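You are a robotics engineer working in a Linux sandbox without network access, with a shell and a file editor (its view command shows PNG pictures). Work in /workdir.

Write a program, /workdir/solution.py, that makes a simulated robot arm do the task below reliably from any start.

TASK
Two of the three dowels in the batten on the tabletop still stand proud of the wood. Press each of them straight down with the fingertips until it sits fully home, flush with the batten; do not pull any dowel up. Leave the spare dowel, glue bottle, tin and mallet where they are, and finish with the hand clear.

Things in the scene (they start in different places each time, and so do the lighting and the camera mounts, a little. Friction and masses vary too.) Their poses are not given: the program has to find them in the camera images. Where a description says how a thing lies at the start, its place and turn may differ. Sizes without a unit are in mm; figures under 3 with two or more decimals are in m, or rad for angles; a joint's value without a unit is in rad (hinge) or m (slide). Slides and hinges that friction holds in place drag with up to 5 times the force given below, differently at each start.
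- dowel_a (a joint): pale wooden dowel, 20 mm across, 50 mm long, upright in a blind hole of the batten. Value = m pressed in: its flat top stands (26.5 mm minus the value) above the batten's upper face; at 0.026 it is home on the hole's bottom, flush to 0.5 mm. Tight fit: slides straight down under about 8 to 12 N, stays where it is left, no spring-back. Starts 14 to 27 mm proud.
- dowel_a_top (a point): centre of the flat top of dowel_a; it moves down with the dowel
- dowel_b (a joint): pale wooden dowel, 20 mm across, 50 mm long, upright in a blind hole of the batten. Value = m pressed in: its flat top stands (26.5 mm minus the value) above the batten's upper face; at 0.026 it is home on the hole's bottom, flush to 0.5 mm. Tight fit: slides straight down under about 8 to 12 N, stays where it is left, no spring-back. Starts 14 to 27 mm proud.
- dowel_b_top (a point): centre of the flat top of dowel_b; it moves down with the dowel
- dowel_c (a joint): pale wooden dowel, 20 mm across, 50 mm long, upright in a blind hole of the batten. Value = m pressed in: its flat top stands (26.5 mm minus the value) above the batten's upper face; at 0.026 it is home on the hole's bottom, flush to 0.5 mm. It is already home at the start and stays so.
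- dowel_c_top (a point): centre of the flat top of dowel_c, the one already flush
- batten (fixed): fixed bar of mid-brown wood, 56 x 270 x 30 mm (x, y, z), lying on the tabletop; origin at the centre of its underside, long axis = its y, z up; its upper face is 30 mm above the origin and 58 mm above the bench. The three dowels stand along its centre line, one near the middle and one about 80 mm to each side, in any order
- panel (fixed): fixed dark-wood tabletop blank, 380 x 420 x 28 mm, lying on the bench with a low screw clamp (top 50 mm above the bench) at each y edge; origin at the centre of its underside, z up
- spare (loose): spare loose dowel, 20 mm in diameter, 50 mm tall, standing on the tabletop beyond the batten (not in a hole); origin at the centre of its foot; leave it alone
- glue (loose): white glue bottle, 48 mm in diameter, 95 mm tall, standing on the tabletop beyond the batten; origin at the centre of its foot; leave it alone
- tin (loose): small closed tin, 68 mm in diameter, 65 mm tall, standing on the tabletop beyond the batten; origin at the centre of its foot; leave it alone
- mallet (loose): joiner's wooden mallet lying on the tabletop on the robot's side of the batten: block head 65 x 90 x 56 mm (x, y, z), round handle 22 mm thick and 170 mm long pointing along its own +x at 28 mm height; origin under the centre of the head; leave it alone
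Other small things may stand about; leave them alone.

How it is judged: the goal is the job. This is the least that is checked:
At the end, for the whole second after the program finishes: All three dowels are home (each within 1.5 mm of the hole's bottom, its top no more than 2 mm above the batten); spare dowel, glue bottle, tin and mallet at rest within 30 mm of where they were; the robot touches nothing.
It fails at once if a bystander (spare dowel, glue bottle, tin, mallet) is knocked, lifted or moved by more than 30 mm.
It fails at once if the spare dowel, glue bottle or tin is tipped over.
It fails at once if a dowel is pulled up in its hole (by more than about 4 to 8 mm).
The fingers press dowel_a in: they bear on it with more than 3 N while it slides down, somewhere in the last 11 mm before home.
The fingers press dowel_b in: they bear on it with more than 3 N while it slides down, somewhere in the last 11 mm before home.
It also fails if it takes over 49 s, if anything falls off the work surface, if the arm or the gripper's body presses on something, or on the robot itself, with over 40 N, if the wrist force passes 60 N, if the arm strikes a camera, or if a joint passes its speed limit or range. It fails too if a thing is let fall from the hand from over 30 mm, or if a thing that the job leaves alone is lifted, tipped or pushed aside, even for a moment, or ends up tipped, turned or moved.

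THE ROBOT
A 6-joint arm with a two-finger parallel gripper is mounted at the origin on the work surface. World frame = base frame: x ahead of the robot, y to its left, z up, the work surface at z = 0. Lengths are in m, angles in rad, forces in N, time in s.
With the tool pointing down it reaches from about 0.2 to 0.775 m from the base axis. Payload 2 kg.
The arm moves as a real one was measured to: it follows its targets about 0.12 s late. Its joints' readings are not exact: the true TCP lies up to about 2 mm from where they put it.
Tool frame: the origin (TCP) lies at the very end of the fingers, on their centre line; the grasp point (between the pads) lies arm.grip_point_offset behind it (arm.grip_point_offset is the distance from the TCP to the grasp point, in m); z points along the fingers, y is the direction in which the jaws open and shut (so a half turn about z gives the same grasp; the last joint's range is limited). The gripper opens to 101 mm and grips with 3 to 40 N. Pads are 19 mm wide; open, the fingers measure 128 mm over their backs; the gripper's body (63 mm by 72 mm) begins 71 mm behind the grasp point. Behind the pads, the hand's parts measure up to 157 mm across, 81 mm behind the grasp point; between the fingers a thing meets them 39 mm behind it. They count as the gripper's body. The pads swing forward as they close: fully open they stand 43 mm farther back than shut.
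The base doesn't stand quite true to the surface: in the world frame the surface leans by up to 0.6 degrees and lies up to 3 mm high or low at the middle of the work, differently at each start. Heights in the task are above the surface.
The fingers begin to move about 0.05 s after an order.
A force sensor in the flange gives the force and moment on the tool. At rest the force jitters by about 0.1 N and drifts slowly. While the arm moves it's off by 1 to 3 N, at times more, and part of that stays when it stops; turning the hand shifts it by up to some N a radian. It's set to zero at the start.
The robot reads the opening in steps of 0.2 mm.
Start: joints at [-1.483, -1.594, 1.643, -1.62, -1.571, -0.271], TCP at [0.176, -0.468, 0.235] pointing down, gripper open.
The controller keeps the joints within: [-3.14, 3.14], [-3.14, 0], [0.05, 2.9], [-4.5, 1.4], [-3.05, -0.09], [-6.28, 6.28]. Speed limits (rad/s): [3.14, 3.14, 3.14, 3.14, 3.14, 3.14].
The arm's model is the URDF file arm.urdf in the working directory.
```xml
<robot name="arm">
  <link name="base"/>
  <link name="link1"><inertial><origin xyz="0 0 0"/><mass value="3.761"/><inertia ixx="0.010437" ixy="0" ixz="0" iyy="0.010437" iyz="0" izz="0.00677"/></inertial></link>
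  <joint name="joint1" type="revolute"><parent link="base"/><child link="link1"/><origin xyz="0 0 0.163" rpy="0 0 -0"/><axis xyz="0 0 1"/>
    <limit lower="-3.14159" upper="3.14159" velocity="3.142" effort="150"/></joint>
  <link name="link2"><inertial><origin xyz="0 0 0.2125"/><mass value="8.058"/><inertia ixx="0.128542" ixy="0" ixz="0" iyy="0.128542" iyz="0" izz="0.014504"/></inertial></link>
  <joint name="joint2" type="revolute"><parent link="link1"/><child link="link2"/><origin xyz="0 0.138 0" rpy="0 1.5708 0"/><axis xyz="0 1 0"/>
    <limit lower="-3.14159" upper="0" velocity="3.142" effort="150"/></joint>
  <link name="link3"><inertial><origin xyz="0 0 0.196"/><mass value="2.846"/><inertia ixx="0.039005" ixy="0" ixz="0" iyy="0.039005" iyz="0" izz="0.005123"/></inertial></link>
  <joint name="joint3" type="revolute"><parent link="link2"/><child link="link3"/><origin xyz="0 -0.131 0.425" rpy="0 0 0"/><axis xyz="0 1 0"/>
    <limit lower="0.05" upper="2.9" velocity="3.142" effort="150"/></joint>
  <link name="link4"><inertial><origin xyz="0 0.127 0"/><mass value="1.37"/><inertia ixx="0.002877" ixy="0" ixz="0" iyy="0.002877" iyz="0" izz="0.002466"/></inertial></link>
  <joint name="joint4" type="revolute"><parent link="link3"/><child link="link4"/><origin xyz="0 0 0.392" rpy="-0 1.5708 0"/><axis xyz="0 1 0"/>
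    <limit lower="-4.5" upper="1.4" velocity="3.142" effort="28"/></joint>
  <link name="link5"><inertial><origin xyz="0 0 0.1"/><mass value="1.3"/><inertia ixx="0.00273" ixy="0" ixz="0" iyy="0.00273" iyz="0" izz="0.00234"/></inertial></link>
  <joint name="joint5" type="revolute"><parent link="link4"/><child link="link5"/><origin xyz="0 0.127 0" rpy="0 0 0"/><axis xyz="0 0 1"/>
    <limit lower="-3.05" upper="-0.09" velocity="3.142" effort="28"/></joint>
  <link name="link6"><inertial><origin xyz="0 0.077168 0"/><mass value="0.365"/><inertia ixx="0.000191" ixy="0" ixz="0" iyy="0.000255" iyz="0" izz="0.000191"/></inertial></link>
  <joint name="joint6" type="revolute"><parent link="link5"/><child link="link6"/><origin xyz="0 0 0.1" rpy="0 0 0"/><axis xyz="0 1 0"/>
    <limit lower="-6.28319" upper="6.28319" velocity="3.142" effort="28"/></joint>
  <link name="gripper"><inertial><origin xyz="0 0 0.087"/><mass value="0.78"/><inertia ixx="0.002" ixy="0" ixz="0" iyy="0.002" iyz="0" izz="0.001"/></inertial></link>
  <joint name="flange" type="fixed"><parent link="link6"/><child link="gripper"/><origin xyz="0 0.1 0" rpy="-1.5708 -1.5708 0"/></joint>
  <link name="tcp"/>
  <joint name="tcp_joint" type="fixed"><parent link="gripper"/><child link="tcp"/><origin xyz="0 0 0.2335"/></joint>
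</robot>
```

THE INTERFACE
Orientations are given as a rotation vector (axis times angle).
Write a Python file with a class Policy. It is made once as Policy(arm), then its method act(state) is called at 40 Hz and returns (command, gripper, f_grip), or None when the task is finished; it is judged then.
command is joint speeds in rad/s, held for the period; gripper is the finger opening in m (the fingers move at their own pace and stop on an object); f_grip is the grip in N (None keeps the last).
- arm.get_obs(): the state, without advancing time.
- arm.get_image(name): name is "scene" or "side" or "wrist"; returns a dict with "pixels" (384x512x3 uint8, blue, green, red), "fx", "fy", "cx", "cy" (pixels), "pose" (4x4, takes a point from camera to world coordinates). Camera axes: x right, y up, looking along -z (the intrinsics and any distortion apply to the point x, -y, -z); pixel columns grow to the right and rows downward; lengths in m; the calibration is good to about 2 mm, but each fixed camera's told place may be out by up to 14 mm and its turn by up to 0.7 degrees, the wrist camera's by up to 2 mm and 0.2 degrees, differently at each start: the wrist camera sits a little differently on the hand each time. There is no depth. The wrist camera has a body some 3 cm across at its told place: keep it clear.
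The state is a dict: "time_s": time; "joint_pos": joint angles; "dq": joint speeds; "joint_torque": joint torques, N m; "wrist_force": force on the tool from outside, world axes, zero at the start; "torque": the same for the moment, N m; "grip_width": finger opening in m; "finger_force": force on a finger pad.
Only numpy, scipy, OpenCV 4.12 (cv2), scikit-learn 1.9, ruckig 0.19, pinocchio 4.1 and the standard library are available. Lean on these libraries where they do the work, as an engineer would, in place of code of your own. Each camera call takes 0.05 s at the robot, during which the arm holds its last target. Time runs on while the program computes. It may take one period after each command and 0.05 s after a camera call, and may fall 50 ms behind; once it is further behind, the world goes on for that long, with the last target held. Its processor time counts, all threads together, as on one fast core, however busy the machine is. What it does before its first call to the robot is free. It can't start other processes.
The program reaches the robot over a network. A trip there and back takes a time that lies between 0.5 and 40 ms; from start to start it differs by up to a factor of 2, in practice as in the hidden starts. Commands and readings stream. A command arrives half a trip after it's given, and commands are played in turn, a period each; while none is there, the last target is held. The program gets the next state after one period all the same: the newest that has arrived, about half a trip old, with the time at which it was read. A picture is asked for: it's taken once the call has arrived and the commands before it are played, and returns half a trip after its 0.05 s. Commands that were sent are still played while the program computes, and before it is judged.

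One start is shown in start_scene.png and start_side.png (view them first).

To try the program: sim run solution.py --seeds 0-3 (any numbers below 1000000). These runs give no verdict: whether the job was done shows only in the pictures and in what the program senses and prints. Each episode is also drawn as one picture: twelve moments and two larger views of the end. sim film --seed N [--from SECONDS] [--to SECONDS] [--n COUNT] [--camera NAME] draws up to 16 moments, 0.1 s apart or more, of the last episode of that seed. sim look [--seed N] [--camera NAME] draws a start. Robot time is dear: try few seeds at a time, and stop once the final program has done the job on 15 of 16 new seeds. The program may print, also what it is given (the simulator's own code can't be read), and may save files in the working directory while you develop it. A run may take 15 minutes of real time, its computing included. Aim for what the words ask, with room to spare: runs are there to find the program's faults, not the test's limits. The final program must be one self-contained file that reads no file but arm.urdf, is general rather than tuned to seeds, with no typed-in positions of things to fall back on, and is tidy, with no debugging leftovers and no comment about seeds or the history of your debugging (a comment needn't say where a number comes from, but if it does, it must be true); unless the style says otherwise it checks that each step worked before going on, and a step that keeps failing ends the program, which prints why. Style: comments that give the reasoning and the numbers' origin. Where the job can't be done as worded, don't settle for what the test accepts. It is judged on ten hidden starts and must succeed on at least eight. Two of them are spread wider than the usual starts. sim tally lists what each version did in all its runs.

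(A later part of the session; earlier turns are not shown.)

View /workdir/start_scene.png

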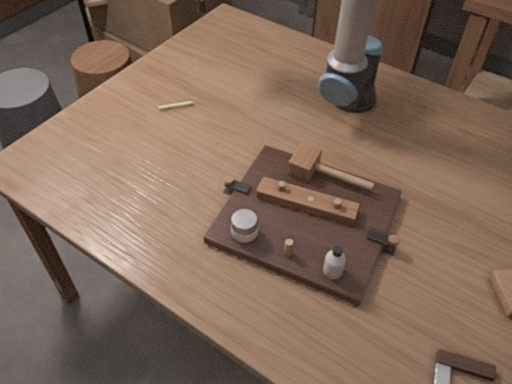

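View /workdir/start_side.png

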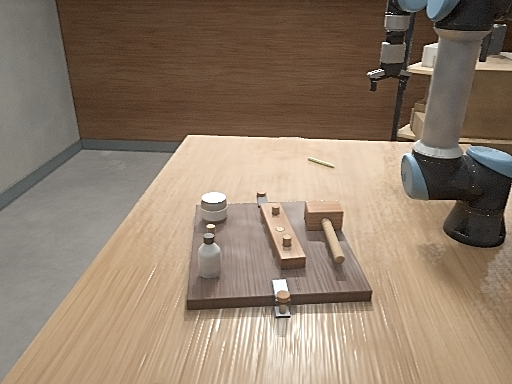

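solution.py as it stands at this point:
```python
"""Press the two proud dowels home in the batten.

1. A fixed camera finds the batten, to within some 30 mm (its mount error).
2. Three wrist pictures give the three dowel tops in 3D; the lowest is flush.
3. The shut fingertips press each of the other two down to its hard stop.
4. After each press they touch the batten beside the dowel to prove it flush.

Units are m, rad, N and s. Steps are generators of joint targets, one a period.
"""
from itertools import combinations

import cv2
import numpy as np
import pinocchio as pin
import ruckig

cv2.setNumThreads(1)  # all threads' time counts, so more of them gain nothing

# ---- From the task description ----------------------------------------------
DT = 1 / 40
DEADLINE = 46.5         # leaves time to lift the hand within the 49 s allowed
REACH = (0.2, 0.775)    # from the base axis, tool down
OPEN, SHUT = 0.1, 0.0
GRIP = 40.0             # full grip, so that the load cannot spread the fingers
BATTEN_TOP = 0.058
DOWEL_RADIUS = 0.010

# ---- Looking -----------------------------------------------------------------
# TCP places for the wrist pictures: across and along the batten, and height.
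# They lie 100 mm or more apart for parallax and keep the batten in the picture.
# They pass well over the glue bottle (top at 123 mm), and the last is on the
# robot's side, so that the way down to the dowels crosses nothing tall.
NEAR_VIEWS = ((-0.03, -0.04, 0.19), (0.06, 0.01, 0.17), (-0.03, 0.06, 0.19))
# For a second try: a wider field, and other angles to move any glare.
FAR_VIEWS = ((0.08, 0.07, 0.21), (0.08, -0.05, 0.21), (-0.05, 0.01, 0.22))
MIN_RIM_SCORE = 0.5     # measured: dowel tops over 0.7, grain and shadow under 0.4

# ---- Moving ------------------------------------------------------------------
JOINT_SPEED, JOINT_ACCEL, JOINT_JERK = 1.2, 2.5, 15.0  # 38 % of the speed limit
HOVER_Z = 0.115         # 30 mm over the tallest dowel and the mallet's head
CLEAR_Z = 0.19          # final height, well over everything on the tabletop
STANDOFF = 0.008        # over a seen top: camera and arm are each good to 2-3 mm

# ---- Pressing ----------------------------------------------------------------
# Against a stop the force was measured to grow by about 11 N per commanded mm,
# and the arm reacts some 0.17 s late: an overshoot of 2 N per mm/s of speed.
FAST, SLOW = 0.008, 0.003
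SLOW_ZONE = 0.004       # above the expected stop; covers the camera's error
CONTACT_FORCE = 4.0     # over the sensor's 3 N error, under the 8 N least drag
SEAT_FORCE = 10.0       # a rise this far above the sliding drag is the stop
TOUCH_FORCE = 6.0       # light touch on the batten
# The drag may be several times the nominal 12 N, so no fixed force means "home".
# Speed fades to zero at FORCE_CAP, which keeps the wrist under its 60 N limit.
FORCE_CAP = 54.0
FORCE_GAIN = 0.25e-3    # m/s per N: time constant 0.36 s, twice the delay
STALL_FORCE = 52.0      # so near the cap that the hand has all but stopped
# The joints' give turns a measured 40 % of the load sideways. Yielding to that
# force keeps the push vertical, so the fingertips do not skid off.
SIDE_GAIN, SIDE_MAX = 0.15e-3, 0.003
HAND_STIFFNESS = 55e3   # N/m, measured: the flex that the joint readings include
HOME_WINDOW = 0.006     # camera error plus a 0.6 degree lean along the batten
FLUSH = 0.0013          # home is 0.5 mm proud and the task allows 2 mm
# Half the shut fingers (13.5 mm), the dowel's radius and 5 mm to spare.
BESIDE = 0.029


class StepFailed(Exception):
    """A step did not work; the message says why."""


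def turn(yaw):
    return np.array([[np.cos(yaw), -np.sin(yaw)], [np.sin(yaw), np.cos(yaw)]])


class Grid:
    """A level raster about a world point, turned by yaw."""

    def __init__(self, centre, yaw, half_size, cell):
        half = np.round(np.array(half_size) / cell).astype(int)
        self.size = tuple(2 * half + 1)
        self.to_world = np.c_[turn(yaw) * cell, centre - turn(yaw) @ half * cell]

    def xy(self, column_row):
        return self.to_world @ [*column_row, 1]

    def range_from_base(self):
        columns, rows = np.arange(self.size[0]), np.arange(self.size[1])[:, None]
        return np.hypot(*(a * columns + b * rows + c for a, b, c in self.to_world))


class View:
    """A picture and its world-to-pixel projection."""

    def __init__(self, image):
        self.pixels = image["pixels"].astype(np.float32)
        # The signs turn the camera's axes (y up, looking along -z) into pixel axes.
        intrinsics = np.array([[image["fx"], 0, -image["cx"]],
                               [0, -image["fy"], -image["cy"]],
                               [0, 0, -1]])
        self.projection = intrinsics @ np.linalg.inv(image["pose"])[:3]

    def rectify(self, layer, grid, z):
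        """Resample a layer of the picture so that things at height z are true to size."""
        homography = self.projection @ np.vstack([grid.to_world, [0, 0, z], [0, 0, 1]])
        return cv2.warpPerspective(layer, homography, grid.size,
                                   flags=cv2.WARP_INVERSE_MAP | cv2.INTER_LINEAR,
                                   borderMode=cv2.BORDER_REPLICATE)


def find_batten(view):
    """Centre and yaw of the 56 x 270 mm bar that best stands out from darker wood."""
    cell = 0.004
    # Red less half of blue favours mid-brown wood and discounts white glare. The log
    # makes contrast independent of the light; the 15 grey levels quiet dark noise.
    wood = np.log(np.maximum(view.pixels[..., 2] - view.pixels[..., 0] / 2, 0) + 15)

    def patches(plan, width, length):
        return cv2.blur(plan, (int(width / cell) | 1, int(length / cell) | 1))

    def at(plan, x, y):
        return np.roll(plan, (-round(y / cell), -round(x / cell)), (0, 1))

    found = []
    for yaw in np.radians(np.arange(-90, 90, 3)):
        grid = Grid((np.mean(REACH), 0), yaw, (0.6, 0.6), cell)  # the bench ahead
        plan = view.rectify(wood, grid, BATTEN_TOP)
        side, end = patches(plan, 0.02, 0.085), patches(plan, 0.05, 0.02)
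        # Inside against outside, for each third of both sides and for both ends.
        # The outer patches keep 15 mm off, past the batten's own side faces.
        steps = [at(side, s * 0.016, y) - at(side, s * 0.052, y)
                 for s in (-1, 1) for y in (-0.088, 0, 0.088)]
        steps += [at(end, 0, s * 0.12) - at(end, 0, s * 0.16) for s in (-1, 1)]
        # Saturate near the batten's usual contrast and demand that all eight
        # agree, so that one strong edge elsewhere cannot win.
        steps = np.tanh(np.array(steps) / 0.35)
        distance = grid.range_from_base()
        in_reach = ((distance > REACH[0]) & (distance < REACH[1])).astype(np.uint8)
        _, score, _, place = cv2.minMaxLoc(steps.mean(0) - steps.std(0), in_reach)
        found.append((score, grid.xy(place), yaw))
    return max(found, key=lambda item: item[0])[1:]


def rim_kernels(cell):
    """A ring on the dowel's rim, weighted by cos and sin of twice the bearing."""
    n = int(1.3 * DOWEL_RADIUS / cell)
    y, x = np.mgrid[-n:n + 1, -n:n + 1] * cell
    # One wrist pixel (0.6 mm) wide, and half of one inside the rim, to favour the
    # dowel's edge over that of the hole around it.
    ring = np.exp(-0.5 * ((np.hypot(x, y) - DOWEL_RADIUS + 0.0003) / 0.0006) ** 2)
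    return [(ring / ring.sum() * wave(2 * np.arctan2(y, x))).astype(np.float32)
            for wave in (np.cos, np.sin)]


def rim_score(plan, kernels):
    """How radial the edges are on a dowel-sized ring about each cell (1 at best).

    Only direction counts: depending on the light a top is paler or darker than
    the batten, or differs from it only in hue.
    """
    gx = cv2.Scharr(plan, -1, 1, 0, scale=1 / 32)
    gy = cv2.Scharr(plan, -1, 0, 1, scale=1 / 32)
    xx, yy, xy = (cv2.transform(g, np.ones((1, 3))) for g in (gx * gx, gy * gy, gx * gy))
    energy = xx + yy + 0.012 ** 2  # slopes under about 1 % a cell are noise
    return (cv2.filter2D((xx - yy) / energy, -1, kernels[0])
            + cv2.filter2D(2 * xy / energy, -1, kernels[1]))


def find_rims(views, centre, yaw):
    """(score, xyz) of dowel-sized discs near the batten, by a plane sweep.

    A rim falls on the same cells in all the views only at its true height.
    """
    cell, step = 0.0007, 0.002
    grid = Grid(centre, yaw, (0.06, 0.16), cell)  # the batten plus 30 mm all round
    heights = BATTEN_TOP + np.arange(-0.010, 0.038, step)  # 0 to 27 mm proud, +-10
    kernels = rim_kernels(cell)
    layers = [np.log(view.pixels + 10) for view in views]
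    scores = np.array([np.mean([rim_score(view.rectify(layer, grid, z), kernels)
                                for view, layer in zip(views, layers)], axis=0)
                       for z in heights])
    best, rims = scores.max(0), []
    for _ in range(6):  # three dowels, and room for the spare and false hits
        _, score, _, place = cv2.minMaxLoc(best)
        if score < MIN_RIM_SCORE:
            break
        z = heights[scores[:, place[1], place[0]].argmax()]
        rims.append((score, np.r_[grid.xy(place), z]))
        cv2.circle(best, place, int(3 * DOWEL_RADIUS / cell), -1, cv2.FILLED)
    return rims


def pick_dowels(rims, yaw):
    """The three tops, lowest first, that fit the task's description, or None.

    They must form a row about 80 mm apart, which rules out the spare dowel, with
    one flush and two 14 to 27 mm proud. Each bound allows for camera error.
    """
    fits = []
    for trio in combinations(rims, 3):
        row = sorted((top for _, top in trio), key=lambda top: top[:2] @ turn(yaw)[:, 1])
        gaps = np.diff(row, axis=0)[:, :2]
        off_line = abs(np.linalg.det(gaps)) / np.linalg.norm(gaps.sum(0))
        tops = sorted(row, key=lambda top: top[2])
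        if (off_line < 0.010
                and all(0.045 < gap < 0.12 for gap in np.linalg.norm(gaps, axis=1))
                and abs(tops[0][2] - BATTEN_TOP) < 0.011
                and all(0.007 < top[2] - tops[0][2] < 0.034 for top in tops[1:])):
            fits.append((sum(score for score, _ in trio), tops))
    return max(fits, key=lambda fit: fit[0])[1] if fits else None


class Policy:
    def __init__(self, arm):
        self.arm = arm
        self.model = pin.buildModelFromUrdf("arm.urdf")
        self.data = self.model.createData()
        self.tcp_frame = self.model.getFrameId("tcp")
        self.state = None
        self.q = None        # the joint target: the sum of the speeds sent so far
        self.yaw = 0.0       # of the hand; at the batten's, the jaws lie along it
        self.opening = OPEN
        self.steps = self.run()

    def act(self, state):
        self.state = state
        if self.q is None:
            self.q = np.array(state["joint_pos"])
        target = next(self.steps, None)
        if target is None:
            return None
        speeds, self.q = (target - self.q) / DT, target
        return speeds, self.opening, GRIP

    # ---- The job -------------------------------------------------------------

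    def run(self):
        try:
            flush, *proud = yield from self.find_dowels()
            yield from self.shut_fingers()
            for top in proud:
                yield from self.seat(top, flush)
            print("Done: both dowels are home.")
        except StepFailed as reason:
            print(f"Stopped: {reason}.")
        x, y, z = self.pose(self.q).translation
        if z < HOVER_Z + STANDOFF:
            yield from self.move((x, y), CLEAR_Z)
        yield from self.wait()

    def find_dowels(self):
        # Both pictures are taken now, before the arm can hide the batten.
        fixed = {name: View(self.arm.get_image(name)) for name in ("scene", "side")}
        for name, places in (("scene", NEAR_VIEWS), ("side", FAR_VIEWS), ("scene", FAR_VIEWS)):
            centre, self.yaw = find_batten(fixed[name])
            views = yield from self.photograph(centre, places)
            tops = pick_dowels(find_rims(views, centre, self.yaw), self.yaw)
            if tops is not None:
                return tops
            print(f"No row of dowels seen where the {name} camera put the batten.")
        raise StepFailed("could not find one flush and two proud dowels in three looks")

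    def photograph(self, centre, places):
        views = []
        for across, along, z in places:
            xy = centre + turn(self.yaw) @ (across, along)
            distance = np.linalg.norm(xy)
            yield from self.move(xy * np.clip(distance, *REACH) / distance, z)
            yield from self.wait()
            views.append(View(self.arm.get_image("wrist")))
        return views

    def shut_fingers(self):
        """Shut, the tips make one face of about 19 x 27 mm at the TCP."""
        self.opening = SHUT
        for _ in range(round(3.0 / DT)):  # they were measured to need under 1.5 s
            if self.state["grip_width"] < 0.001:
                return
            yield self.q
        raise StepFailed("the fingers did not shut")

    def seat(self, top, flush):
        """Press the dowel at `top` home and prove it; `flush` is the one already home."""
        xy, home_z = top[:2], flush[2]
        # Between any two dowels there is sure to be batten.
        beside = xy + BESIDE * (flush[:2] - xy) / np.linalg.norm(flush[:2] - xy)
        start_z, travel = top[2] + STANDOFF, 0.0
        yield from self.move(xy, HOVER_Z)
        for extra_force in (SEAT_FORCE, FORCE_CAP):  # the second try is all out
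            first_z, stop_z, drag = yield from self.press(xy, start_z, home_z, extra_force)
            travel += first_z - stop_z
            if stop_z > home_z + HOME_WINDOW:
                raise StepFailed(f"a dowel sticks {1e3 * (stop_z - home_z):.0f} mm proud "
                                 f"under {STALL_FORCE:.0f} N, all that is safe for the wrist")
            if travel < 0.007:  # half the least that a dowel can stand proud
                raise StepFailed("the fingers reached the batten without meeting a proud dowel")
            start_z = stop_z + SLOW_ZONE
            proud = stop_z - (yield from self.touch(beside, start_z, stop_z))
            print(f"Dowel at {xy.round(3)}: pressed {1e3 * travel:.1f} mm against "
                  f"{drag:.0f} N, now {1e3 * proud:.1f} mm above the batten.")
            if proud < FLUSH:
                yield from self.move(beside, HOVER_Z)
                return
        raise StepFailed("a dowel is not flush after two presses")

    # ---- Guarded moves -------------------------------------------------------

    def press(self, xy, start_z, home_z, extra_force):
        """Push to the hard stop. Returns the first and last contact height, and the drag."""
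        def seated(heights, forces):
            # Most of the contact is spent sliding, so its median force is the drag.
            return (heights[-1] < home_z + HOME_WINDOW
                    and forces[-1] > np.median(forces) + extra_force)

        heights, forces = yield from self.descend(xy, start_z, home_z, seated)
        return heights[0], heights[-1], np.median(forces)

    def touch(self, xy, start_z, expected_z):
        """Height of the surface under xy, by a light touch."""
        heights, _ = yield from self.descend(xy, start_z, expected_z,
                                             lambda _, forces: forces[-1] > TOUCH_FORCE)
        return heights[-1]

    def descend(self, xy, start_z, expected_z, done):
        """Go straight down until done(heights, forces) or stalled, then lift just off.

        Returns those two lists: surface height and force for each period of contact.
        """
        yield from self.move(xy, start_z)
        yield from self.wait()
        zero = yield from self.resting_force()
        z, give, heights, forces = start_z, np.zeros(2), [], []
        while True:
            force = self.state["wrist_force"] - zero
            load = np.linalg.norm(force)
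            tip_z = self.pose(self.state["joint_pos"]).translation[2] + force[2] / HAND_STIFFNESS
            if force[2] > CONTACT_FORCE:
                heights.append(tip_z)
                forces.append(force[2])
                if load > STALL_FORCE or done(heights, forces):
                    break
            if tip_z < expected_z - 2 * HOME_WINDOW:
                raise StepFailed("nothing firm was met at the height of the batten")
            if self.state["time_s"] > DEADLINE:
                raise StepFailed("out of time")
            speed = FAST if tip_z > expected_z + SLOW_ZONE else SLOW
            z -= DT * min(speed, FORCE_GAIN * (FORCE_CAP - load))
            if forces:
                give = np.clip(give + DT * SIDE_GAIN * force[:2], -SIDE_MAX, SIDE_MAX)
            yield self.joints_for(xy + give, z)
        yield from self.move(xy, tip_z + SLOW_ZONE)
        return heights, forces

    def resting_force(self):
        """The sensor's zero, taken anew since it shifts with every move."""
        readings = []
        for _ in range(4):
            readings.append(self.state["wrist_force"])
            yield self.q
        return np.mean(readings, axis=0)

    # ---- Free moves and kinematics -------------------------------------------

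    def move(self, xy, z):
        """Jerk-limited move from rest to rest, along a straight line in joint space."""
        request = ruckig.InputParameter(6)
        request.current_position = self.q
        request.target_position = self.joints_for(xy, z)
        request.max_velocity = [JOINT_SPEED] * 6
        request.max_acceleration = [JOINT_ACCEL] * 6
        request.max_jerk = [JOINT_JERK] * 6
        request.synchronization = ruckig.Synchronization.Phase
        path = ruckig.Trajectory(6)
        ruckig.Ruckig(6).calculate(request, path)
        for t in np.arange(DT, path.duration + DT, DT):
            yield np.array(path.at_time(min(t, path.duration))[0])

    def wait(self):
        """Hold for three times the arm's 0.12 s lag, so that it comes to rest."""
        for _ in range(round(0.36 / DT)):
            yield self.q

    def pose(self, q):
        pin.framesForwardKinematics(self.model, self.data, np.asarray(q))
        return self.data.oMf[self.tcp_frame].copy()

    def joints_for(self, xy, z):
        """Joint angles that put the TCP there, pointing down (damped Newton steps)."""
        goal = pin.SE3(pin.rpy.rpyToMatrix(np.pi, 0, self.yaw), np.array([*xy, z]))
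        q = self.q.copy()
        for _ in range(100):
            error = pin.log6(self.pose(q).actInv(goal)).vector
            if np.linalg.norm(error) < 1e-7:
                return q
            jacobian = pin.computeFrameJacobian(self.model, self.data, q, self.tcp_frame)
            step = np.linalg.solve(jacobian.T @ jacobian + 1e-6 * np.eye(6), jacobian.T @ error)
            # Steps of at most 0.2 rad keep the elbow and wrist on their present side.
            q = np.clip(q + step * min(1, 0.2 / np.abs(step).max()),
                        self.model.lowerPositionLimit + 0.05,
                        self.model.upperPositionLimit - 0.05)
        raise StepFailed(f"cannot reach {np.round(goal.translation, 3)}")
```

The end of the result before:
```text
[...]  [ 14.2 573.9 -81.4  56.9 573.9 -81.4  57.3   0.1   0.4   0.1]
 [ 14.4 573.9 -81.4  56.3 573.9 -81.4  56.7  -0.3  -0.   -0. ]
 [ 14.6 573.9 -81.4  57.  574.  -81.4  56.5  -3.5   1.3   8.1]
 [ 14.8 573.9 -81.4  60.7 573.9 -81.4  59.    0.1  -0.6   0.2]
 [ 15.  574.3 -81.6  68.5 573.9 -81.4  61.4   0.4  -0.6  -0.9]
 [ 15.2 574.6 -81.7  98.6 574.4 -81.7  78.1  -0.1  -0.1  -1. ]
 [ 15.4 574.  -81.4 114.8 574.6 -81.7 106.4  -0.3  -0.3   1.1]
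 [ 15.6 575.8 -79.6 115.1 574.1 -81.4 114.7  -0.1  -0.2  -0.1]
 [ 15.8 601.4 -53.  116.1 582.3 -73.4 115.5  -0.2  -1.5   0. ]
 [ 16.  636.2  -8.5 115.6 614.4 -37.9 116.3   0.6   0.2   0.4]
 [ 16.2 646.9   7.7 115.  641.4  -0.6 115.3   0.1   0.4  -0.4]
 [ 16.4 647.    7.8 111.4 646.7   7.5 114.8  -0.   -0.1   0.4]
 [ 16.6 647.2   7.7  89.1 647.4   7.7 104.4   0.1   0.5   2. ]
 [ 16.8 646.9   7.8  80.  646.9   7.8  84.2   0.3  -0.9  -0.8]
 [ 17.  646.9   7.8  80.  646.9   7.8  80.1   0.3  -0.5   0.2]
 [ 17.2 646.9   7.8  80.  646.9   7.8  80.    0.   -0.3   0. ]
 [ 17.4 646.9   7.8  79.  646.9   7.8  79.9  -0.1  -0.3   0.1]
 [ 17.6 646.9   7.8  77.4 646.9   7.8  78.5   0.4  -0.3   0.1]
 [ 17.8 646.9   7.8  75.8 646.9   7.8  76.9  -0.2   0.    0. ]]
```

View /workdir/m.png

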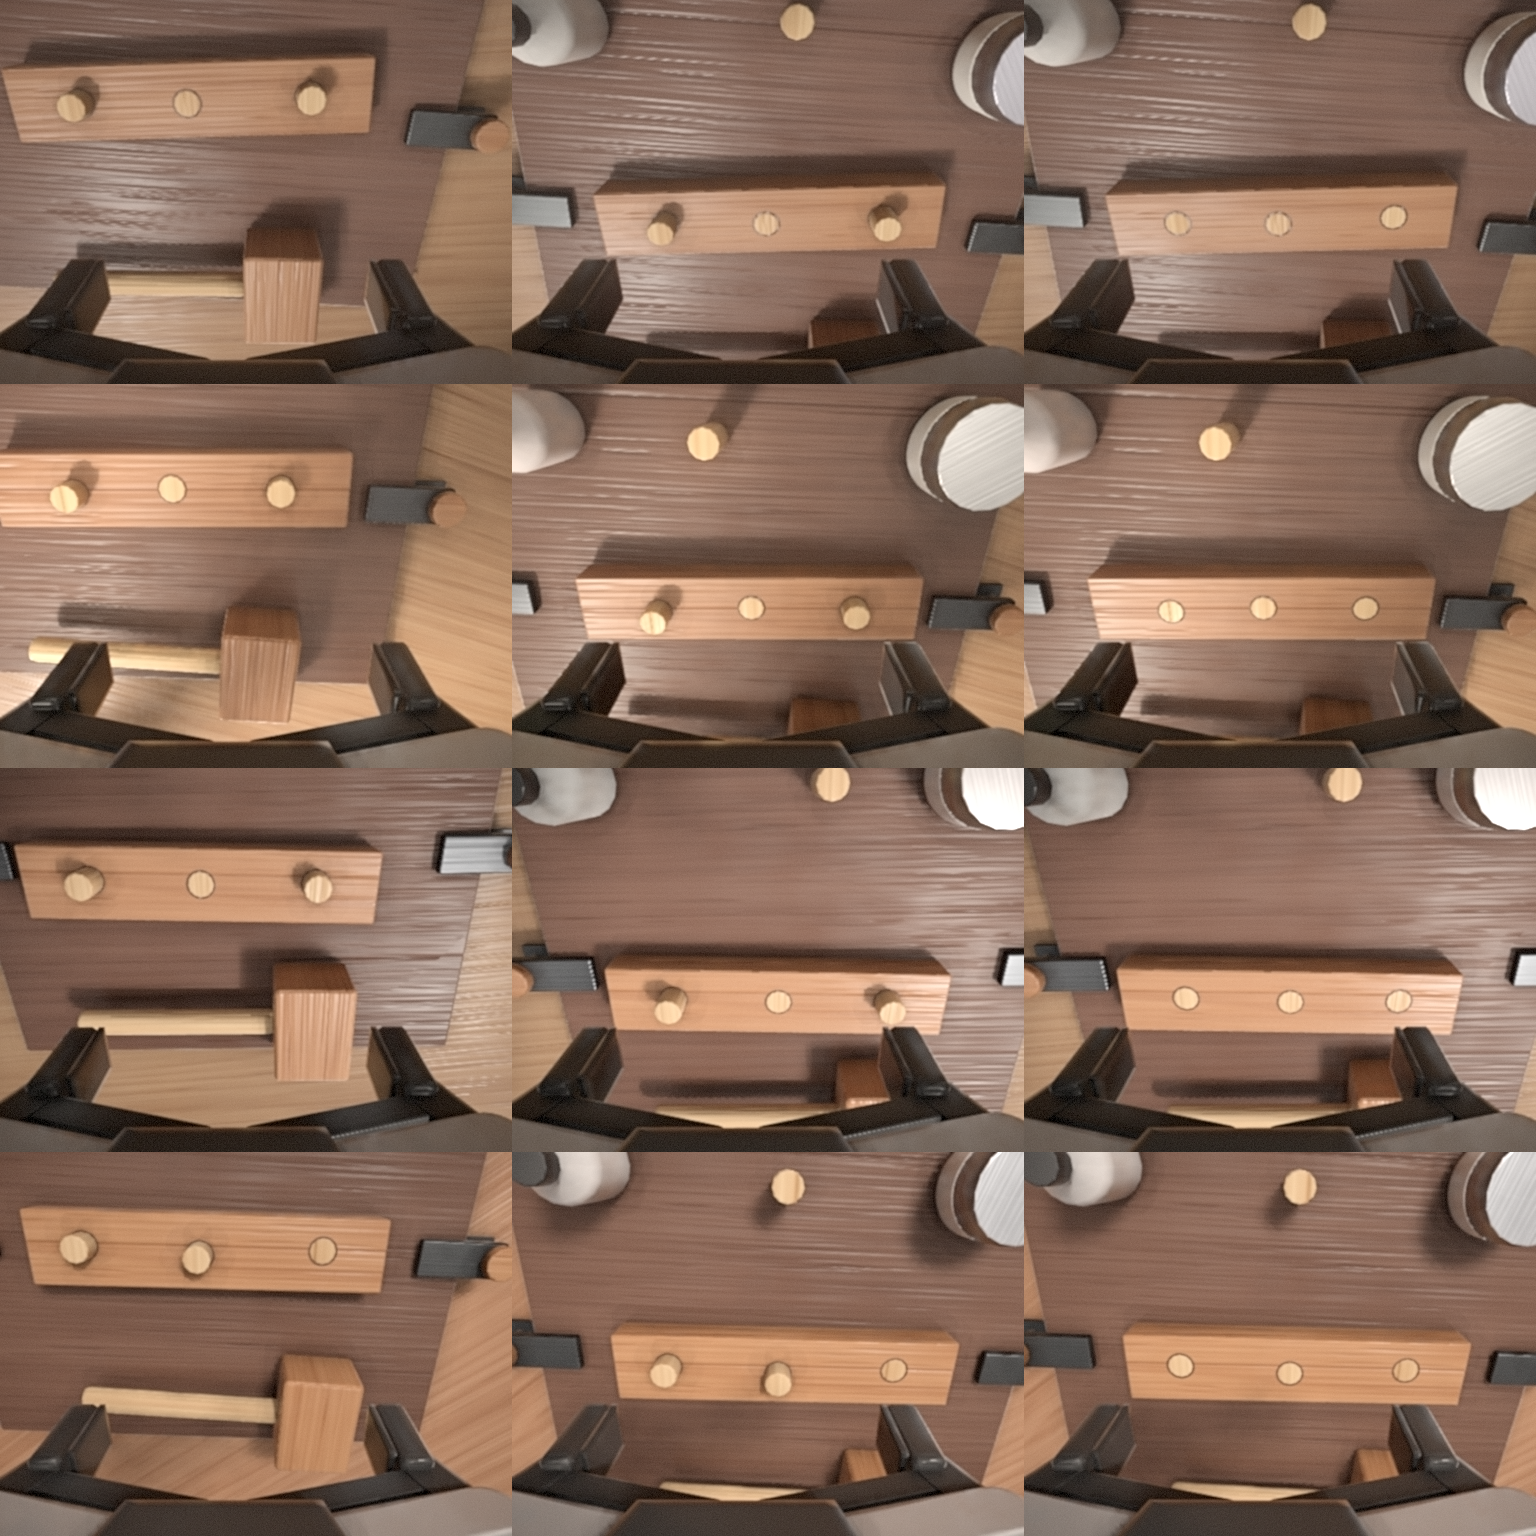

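```bash
cd /workdir; python - <<'E'
s=open('solution.py').read()
def r(a,b):
    global s
    assert s.count(a)==1,a
    s=s.replace(a,b)
r("to within some 30 mm (its mount error)","roughly: its mount error is worth some 30 mm")
r("A fixed camera finds the batten, roughly","A fixed camera finds the batten roughly")
r("They lie 100 mm or more apart for parallax and keep the batten in the picture.\n# They pass","They lie about 100 mm apart for parallax, with the batten clear of the fingers.\n# They pass")
r("((-0.03, -0.04, 0.19), (0.06, 0.01, 0.17), (-0.03, 0.06, 0.19))","((-0.04, -0.06, 0.19), (0.04, -0.01, 0.17), (-0.04, 0.04, 0.19))")
r("((0.08, 0.07, 0.21), (0.08, -0.05, 0.21), (-0.05, 0.01, 0.22))","((0.06, 0.05, 0.21), (0.06, -0.07, 0.21), (-0.04, -0.01, 0.22))")
r("STANDOFF = 0.008        # over a seen top: camera and arm are each good to 2-3 mm",
  "STANDOFF = 0.010        # over a seen top; seen and felt heights differed by up to 4 mm\nLIFT_OFF = 0.004        # unloads the fingers and lets them move sideways\nFLOOR_Z = BATTEN_TOP - 0.012  # twice what the bench's lean and the arm's error explain")
r("SLOW_ZONE = 0.004 ","SLOW_ZONE = 0.006 ")
r("HOME_WINDOW = 0.006     # camera error plus a 0.6 degree lean along the batten","MIN_TRAVEL = 0.007      # half the least that a dowel stands proud")
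r("0.007 < top[2]","MIN_TRAVEL < top[2]")
r("0.045 < gap","0.048 < gap")
r("""            for top in proud:
                yield from self.seat(top, flush)""","""            for top, other in (proud, proud[::-1]):
                yield from self.seat(top, flush[2], bare_spot(top, (flush, other)))""")
r('''

class Policy:''','''

def bare_spot(top, others):
    """A place on the batten next to a dowel: toward its neighbour, at most halfway."""
    way = min((other[:2] - top[:2] for other in others), key=np.linalg.norm)
    return top[:2] + way * min(0.5, BESIDE / np.linalg.norm(way))


class Policy:''')
a=s.index("    def seat(");b=s.index("    def touch(")
s=s[:a]+'''    def seat(self, top, home_z, beside):
        """Press the dowel at `top` home, and prove it by touching the batten at `beside`."""
        xy, start_z, travel = top[:2], top[2] + STANDOFF, 0.0
        yield from self.move(xy, HOVER_Z)
        for extra_force in (SEAT_FORCE, np.inf):  # the second try goes on to the stall
            first_z, stop_z, drag = yield from self.press(xy, start_z, home_z, extra_force)
            travel += first_z - stop_z
            start_z = stop_z + LIFT_OFF
            proud = stop_z - (yield from self.touch(beside, start_z, stop_z))
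            print(f"Dowel at {xy.round(3)}: pressed {1e3 * travel:.1f} mm against "
                  f"{drag:.0f} N, now {1e3 * proud:.1f} mm above the batten.")
            if proud < FLUSH:
                if travel < MIN_TRAVEL:
                    raise StepFailed("the fingers reached the batten without meeting a proud dowel")
                yield from self.move(beside, HOVER_Z)
                return
        raise StepFailed(f"a dowel is not flush after two presses, the second with "
                         f"{STALL_FORCE:.0f} N, all that is safe for the wrist")

    # ---- Guarded moves -------------------------------------------------------

    def press(self, xy, start_z, home_z, extra_force):
        """Push to the hard stop. Returns the first and last contact height, and the drag."""
        def seated(heights, forces):
            # Once the dowel has slid some way, the median force so far is its drag.
            return (heights[0] - heights[-1] > MIN_TRAVEL
                    and forces[-1] > np.median(forces) + extra_force)

        heights, forces = yield from self.descend(xy, start_z, home_z, seated)
        return heights[0], heights[-1], np.median(forces)

'''+s[b:]
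r("tip_z < expected_z - 2 * HOME_WINDOW","tip_z < FLOOR_Z")
r("tip_z + SLOW_ZONE)","tip_z + LIFT_OFF)")
open('solution.py','w').write(s)
E
cat solution.py > dev2.py; cat >> dev2.py <<'E'

_pd=pick_dowels;_n=[0,0]
def pick_dowels(r,y):
    print([(round(a,2),b.round(4)) for a,b in r]); _n[0]+=1
    return None if _n[0]==1 else _pd(r,y)
_P=Policy
class Policy(_P):
    def touch(s,*a):
        z=yield from super().touch(*a); _n[1]+=1
        return z-.002*(_n[1]==1)
E
sim run dev2.py --seeds 20; sim run dev2.py --seeds 39
```

```text
seed 20: ran (42.86 s, 1.43 s of it while the program computed)
  peaks (forces smoothed over 0.04 s; joint_speed as a share of its limit): {'wrist_N': 51.87, 'joint_speed': 0.38}
  printed:
    [(0.92, array([0.4659, 0.0487, 0.084 ])), (0.9, array([0.4666, 0.1411, 0.078 ])), (0.84, array([ 0.4673, -0.0297,  0.058 ]))]
    No row of dowels seen where the scene camera put the batten.
    [(0.93, array([0.466 , 0.0489, 0.084 ])), (0.92, array([0.4667, 0.1413, 0.078 ])), (0.81, array([ 0.4674, -0.0295,  0.058 ]))]
    Dowel at [0.467 0.141]: pressed 20.4 mm against 12 N, now 2.3 mm above the batten.
    Dowel at [0.467 0.141]: pressed 20.3 mm against 47 N, now 0.3 mm above the batten.
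    Dowel at [0.466 0.049]: pressed 24.9 mm against 12 N, now 0.3 mm above the batten.
    Done: both dowels are home.
seed 20 drawn, picture: /workdir/pics/film_13_20.png
1 run
seed 39: ran (42.76 s, 1.38 s of it while the program computed)
  peaks (forces smoothed over 0.04 s; joint_speed as a share of its limit): {'wrist_N': 52.23, 'joint_speed': 0.38}
  printed:
    [(0.89, array([0.66  , 0.0524, 0.076 ])), (0.85, array([0.6686, 0.1382, 0.062 ])), (0.8, array([ 0.6522, -0.0194,  0.084 ]))]
    No row of dowels seen where the scene camera put the batten.
    [(0.91, array([0.6601, 0.0519, 0.076 ])), (0.85, array([0.6678, 0.1391, 0.06  ])), (0.83, array([ 0.6519, -0.019 ,  0.084 ]))]
    Dowel at [0.66  0.052]: pressed 16.6 mm against 12 N, now 2.6 mm above the batten.
    Dowel at [0.66  0.052]: pressed 16.8 mm against 39 N, now 0.5 mm above the batten.
    Dowel at [ 0.652 -0.019]: pressed 24.7 mm against 12 N, now 0.1 mm above the batten.
    Done: both dowels are home.
seed 39 drawn, picture: /workdir/pics/film_14_39.png
1 run
```

```bash
cd /workdir; sim run solution.py --seeds 5000-5003; sim run solution.py --seeds 5004-5007
```

```text
seed 5000: ran (29.05 s, 0.88 s of it while the program computed)
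  peaks (forces smoothed over 0.04 s; joint_speed as a share of its limit): {'wrist_N': 23.89, 'joint_speed': 0.38}
  printed:
    Dowel at [ 0.614 -0.002]: pressed 20.5 mm against 12 N, now 0.5 mm above the batten.
    Dowel at [ 0.606 -0.079]: pressed 25.1 mm against 12 N, now 0.4 mm above the batten.
    Done: both dowels are home.
seed 5001: ran (29.37 s, 0.9 s of it while the program computed)
  peaks (forces smoothed over 0.04 s; joint_speed as a share of its limit): {'wrist_N': 23.93, 'joint_speed': 0.38}
  printed:
    Dowel at [ 0.65  -0.016]: pressed 15.1 mm against 12 N, now 0.1 mm above the batten.
    Dowel at [0.662 0.137]: pressed 25.2 mm against 11 N, now 0.7 mm above the batten.
    Done: both dowels are home.
seed 5002: ran (28.7 s, 0.86 s of it while the program computed)
  peaks (forces smoothed over 0.04 s; joint_speed as a share of its limit): {'wrist_N': 23.59, 'joint_speed': 0.38}
  printed:
    Dowel at [0.635 0.038]: pressed 15.0 mm against 12 N, now 0.2 mm above the batten.
    Dowel at [0.694 0.186]: pressed 22.4 mm against 12 N, now 0.6 mm above the batten.
    Done: both dowels are home.
seed 5003: ran (29.88 s, 0.84 s of it while the program computed)
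  peaks (forces smoothed over 0.04 s; joint_speed as a share of its limit): {'wrist_N': 24.66, 'joint_speed': 0.38}
  printed:
    Dowel at [ 0.522 -0.084]: pressed 23.1 mm against 11 N, now 0.5 mm above the batten.
    Dowel at [0.522 0.002]: pressed 25.5 mm against 12 N, now 0.5 mm above the batten.
    Done: both dowels are home.
seed 5000 drawn, picture: /workdir/pics/film_18_5000.png
seed 5001 drawn, picture: /workdir/pics/film_18_5001.png
seed 5002 drawn, picture: /workdir/pics/film_18_5002.png
seed 5003 drawn, picture: /workdir/pics/film_18_5003.png
4 run
seed 5004: ran (30.61 s, 0.82 s of it while the program computed)
  peaks (forces smoothed over 0.04 s; joint_speed as a share of its limit): {'wrist_N': 25.44, 'joint_speed': 0.38}
  printed:
    Dowel at [ 0.453 -0.035]: pressed 14.9 mm against 12 N, now 0.5 mm above the batten.
    Dowel at [0.437 0.12 ]: pressed 14.4 mm against 12 N, now 0.5 mm above the batten.
    Done: both dowels are home.
seed 5005: ran (30.22 s, 0.78 s of it while the program computed)
  peaks (forces smoothed over 0.04 s; joint_speed as a share of its limit): {'wrist_N': 25.11, 'joint_speed': 0.38}
  printed:
    Dowel at [0.521 0.189]: pressed 17.0 mm against 12 N, now 0.4 mm above the batten.
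    Dowel at [0.502 0.034]: pressed 21.8 mm against 12 N, now 0.6 mm above the batten.
    Done: both dowels are home.
seed 5006: ran (29.13 s, 0.89 s of it while the program computed)
  peaks (forces smoothed over 0.04 s; joint_speed as a share of its limit): {'wrist_N': 24.67, 'joint_speed': 0.38}
  printed:
    Dowel at [ 0.429 -0.165]: pressed 16.8 mm against 12 N, now 0.3 mm above the batten.
    Dowel at [ 0.477 -0.083]: pressed 22.5 mm against 12 N, now 0.3 mm above the batten.
    Done: both dowels are home.
seed 5007: ran (28.37 s, 0.92 s of it while the program computed)
  peaks (forces smoothed over 0.04 s; joint_speed as a share of its limit): {'wrist_N': 24.49, 'joint_speed': 0.38}
  printed:
    Dowel at [ 0.504 -0.077]: pressed 16.5 mm against 12 N, now 0.6 mm above the batten.
    Dowel at [ 0.473 -0.015]: pressed 23.0 mm against 12 N, now 0.4 mm above the batten.
    Done: both dowels are home.
seed 5004 drawn, picture: /workdir/pics/film_22_5004.png
seed 5005 drawn, picture: /workdir/pics/film_22_5005.png
seed 5006 drawn, picture: /workdir/pics/film_22_5006.png
seed 5007 drawn, picture: /workdir/pics/film_22_5007.png
4 run
```

```bash
cd /workdir; sim run solution.py --seeds 5008-5011; sim run solution.py --seeds 5012-5015; sim tally
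python -c "
import cv2,numpy as np,glob
for k in (0,1):
  t=[]
  for s in range(5000+8*k,5008+8*k):
    i=cv2.imread(glob.glob(f'pics/film_*_{s}.png')[0])
    t.append(np.hstack([i[:225,:300],i[450:675,900:],cv2.resize(i[675:],(600,225),interpolation=cv2.INTER_AREA)]))
  cv2.imwrite(f'end{k}.png',np.vstack(t))"
```

View /workdir/end0.png

View /workdir/end1.png

```text
seed 5008: ran (29.09 s, 0.8 s of it while the program computed)
  peaks (forces smoothed over 0.04 s; joint_speed as a share of its limit): {'wrist_N': 24.09, 'joint_speed': 0.38}
  printed:
    Dowel at [0.589 0.075]: pressed 17.3 mm against 10 N, now 0.4 mm above the batten.
    Dowel at [ 0.606 -0.007]: pressed 24.7 mm against 12 N, now 0.4 mm above the batten.
    Done: both dowels are home.
seed 5009: ran (28.18 s, 0.85 s of it while the program computed)
  peaks (forces smoothed over 0.04 s; joint_speed as a share of its limit): {'wrist_N': 25.01, 'joint_speed': 0.38}
  printed:
    Dowel at [0.614 0.073]: pressed 14.3 mm against 12 N, now 0.5 mm above the batten.
    Dowel at [ 0.578 -0.009]: pressed 21.4 mm against 12 N, now 0.5 mm above the batten.
    Done: both dowels are home.
seed 5010: ran (29.4 s, 0.81 s of it while the program computed)
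  peaks (forces smoothed over 0.04 s; joint_speed as a share of its limit): {'wrist_N': 23.88, 'joint_speed': 0.38}
  printed:
    Dowel at [ 0.581 -0.081]: pressed 17.4 mm against 12 N, now 0.6 mm above the batten.
    Dowel at [ 0.529 -0.156]: pressed 24.1 mm against 12 N, now 0.7 mm above the batten.
    Done: both dowels are home.
seed 5011: ran (30.46 s, 0.74 s of it while the program computed)
  peaks (forces smoothed over 0.04 s; joint_speed as a share of its limit): {'wrist_N': 24.2, 'joint_speed': 0.38}
  printed:
    Dowel at [ 0.637 -0.001]: pressed 17.3 mm against 12 N, now 0.3 mm above the batten.
    Dowel at [ 0.616 -0.156]: pressed 21.1 mm against 12 N, now 0.5 mm above the batten.
    Done: both dowels are home.
seed 5008 drawn, picture: /workdir/pics/film_26_5008.png
seed 5009 drawn, picture: /workdir/pics/film_26_5009.png
seed 5010 drawn, picture: /workdir/pics/film_26_5010.png
seed 5011 drawn, picture: /workdir/pics/film_26_5011.png
4 run
seed 5012: ran (28.47 s, 0.73 s of it while the program computed)
  peaks (forces smoothed over 0.04 s; joint_speed as a share of its limit): {'wrist_N': 24.16, 'joint_speed': 0.38}
  printed:
    Dowel at [ 0.664 -0.038]: pressed 23.7 mm against 12 N, now 0.3 mm above the batten.
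    Dowel at [0.705 0.124]: pressed 21.5 mm against 12 N, now 0.5 mm above the batten.
    Done: both dowels are home.
seed 5013: ran (28.7 s, 0.53 s of it while the program computed)
  peaks (forces smoothed over 0.04 s; joint_speed as a share of its limit): {'wrist_N': 23.5, 'joint_speed': 0.38}
  printed:
    Dowel at [ 0.67  -0.003]: pressed 16.8 mm against 11 N, now 0.6 mm above the batten.
    Dowel at [ 0.636 -0.069]: pressed 23.7 mm against 11 N, now 0.1 mm above the batten.
    Done: both dowels are home.
seed 5014: ran (29.04 s, 0.55 s of it while the program computed)
  peaks (forces smoothed over 0.04 s; joint_speed as a share of its limit): {'wrist_N': 24.18, 'joint_speed': 0.38}
  printed:
    Dowel at [0.558 0.224]: pressed 14.1 mm against 12 N, now 0.5 mm above the batten.
    Dowel at [0.547 0.14 ]: pressed 18.4 mm against 12 N, now 0.5 mm above the batten.
    Done: both dowels are home.
seed 5015: ran (30.02 s, 0.76 s of it while the program computed)
  peaks (forces smoothed over 0.04 s; joint_speed as a share of its limit): {'wrist_N': 24.29, 'joint_speed': 0.38}
  printed:
    Dowel at [ 0.545 -0.131]: pressed 18.5 mm against 12 N, now 0.4 mm above the batten.
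    Dowel at [0.586 0.039]: pressed 20.5 mm against 12 N, now 0.5 mm above the batten.
    Done: both dowels are home.
seed 5012 drawn, picture: /workdir/pics/film_30_5012.png
seed 5013 drawn, picture: /workdir/pics/film_30_5013.png
seed 5014 drawn, picture: /workdir/pics/film_30_5014.png
seed 5015 drawn, picture: /workdir/pics/film_30_5015.png
4 run
version 1, probe0.py: 1 runs, on seeds 0; peak wrist force 0 N, highest fall 0 mm, largest shift of a thing to be left alone 0 mm
version 2, probe1.py: 5 runs, on seeds 3-4,20,31,35; peak wrist force 2 N, highest fall 0 mm, largest shift of a thing to be left alone 0 mm
version 3, probe2.py: 2 runs, on seeds 0-1; peak wrist force 47 N, highest fall 0 mm, largest shift of a thing to be left alone 0 mm
version 4, dev.py: 4 runs, on seeds 100-103; peak wrist force 25 N, highest fall 0 mm, largest shift of a thing to be left alone 0 mm
version 5, dev2.py: 2 runs, on seeds 20,39; peak wrist force 52 N, highest fall 0 mm, largest shift of a thing to be left alone 0 mm
version 6, solution.py as it stands: 16 runs, on seeds 5000-5015; peak wrist force 25 N, highest fall 0 mm, largest shift of a thing to be left alone 0 mm
```

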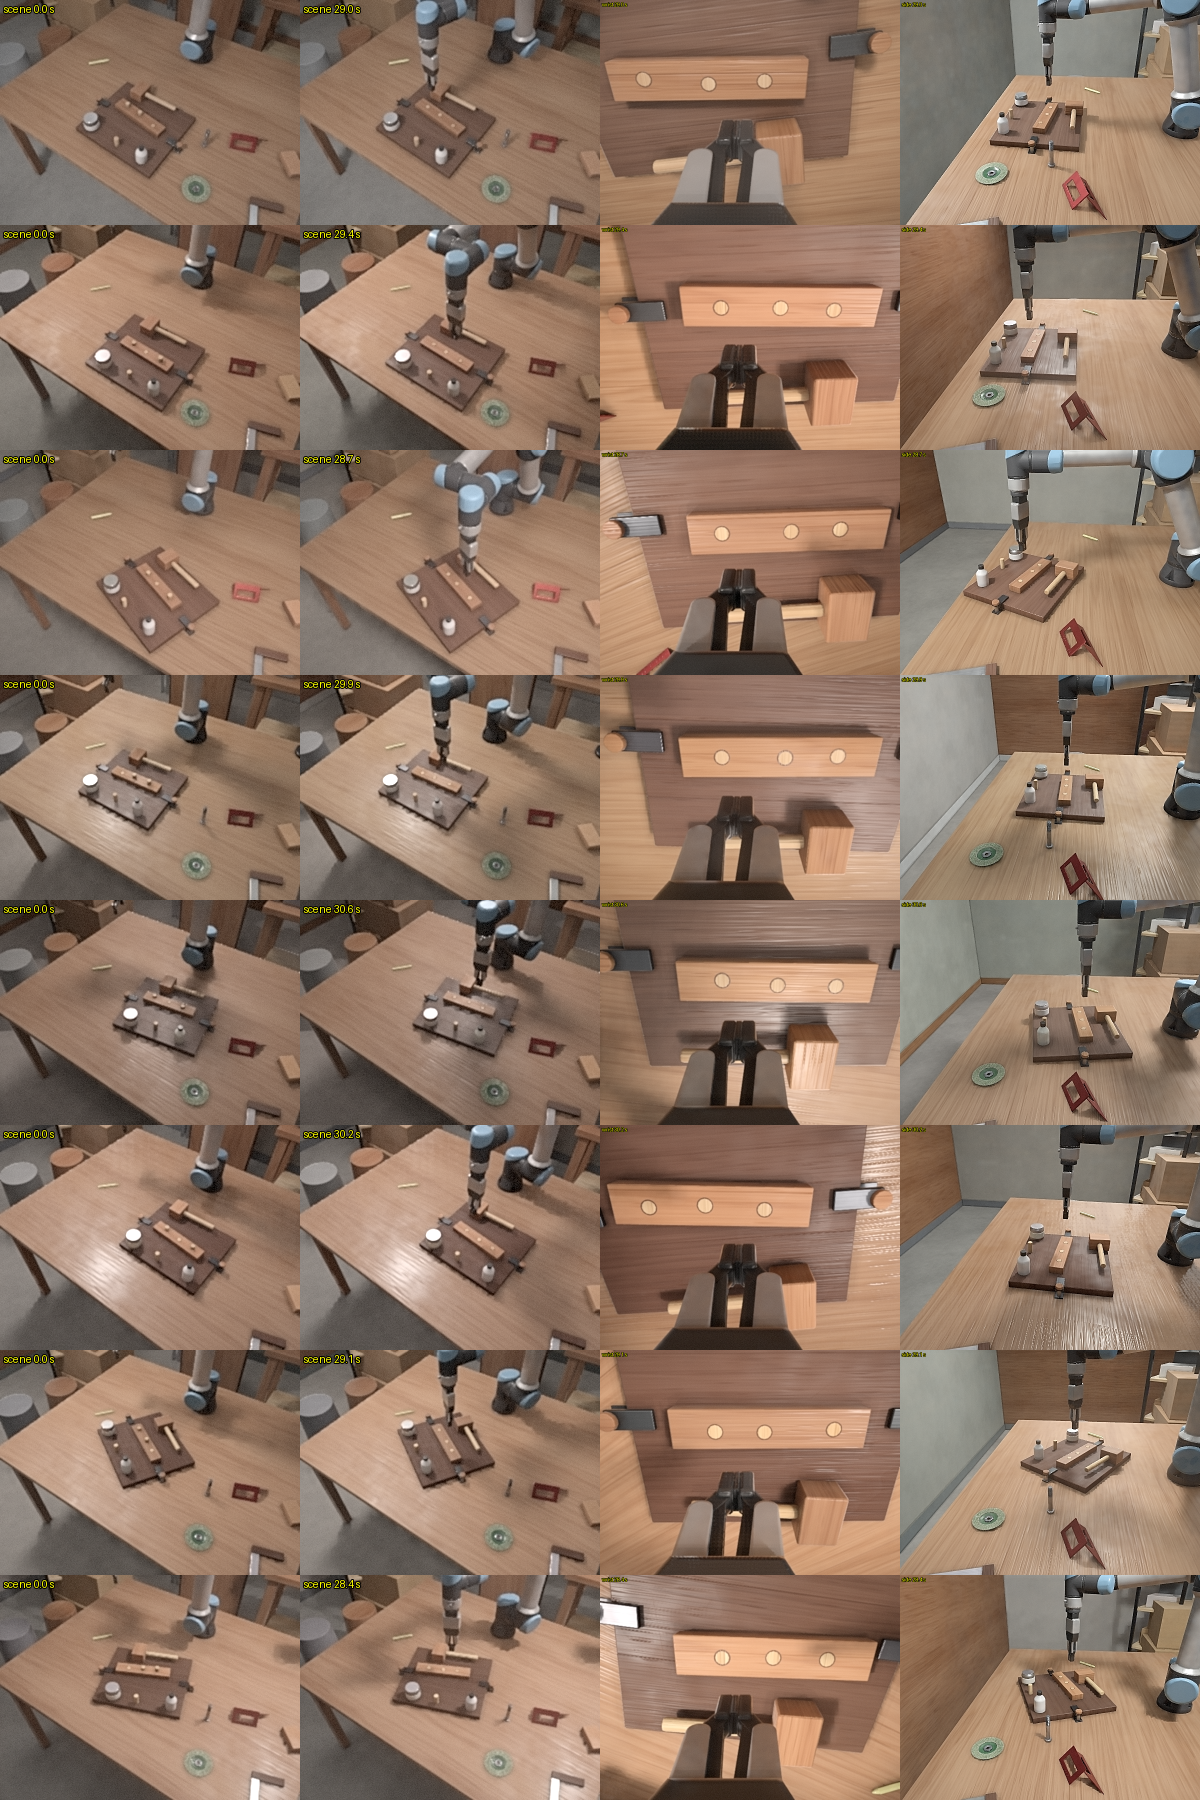

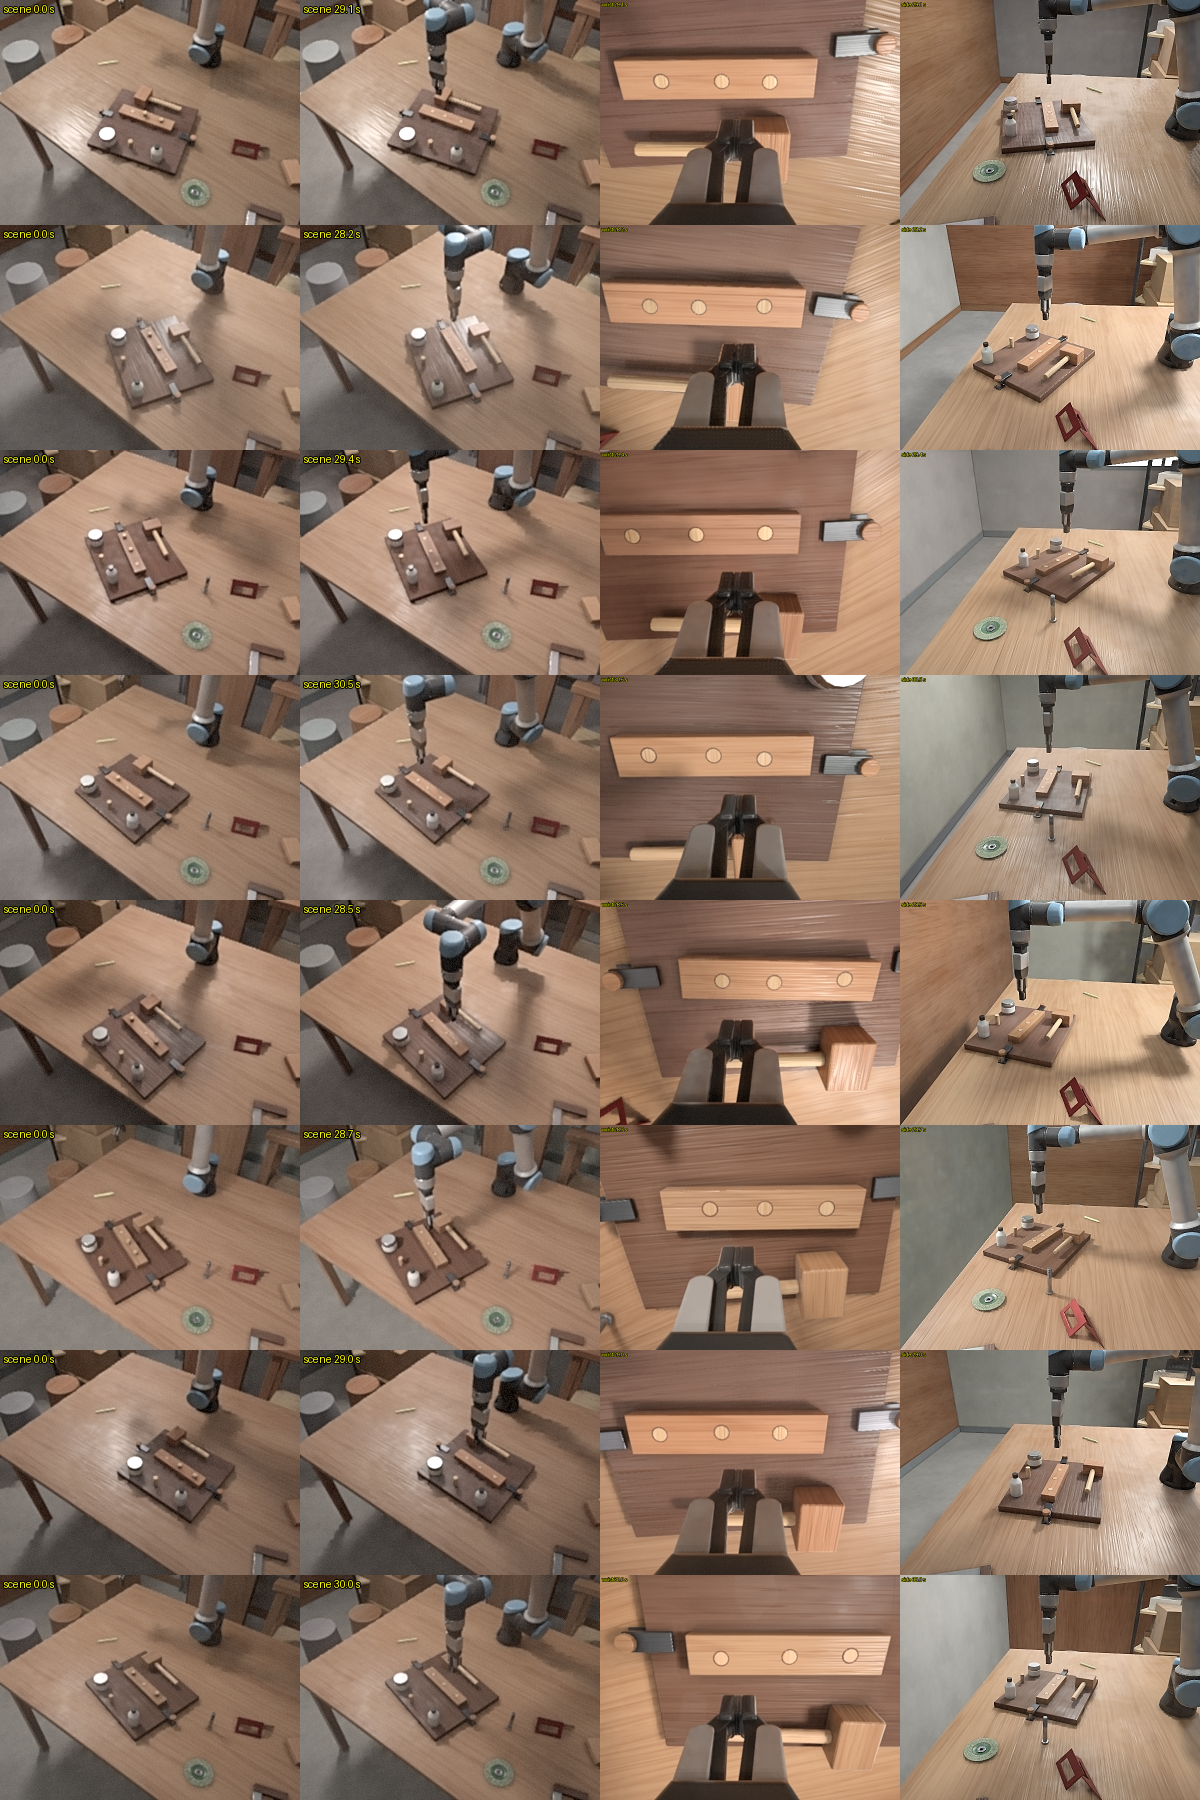

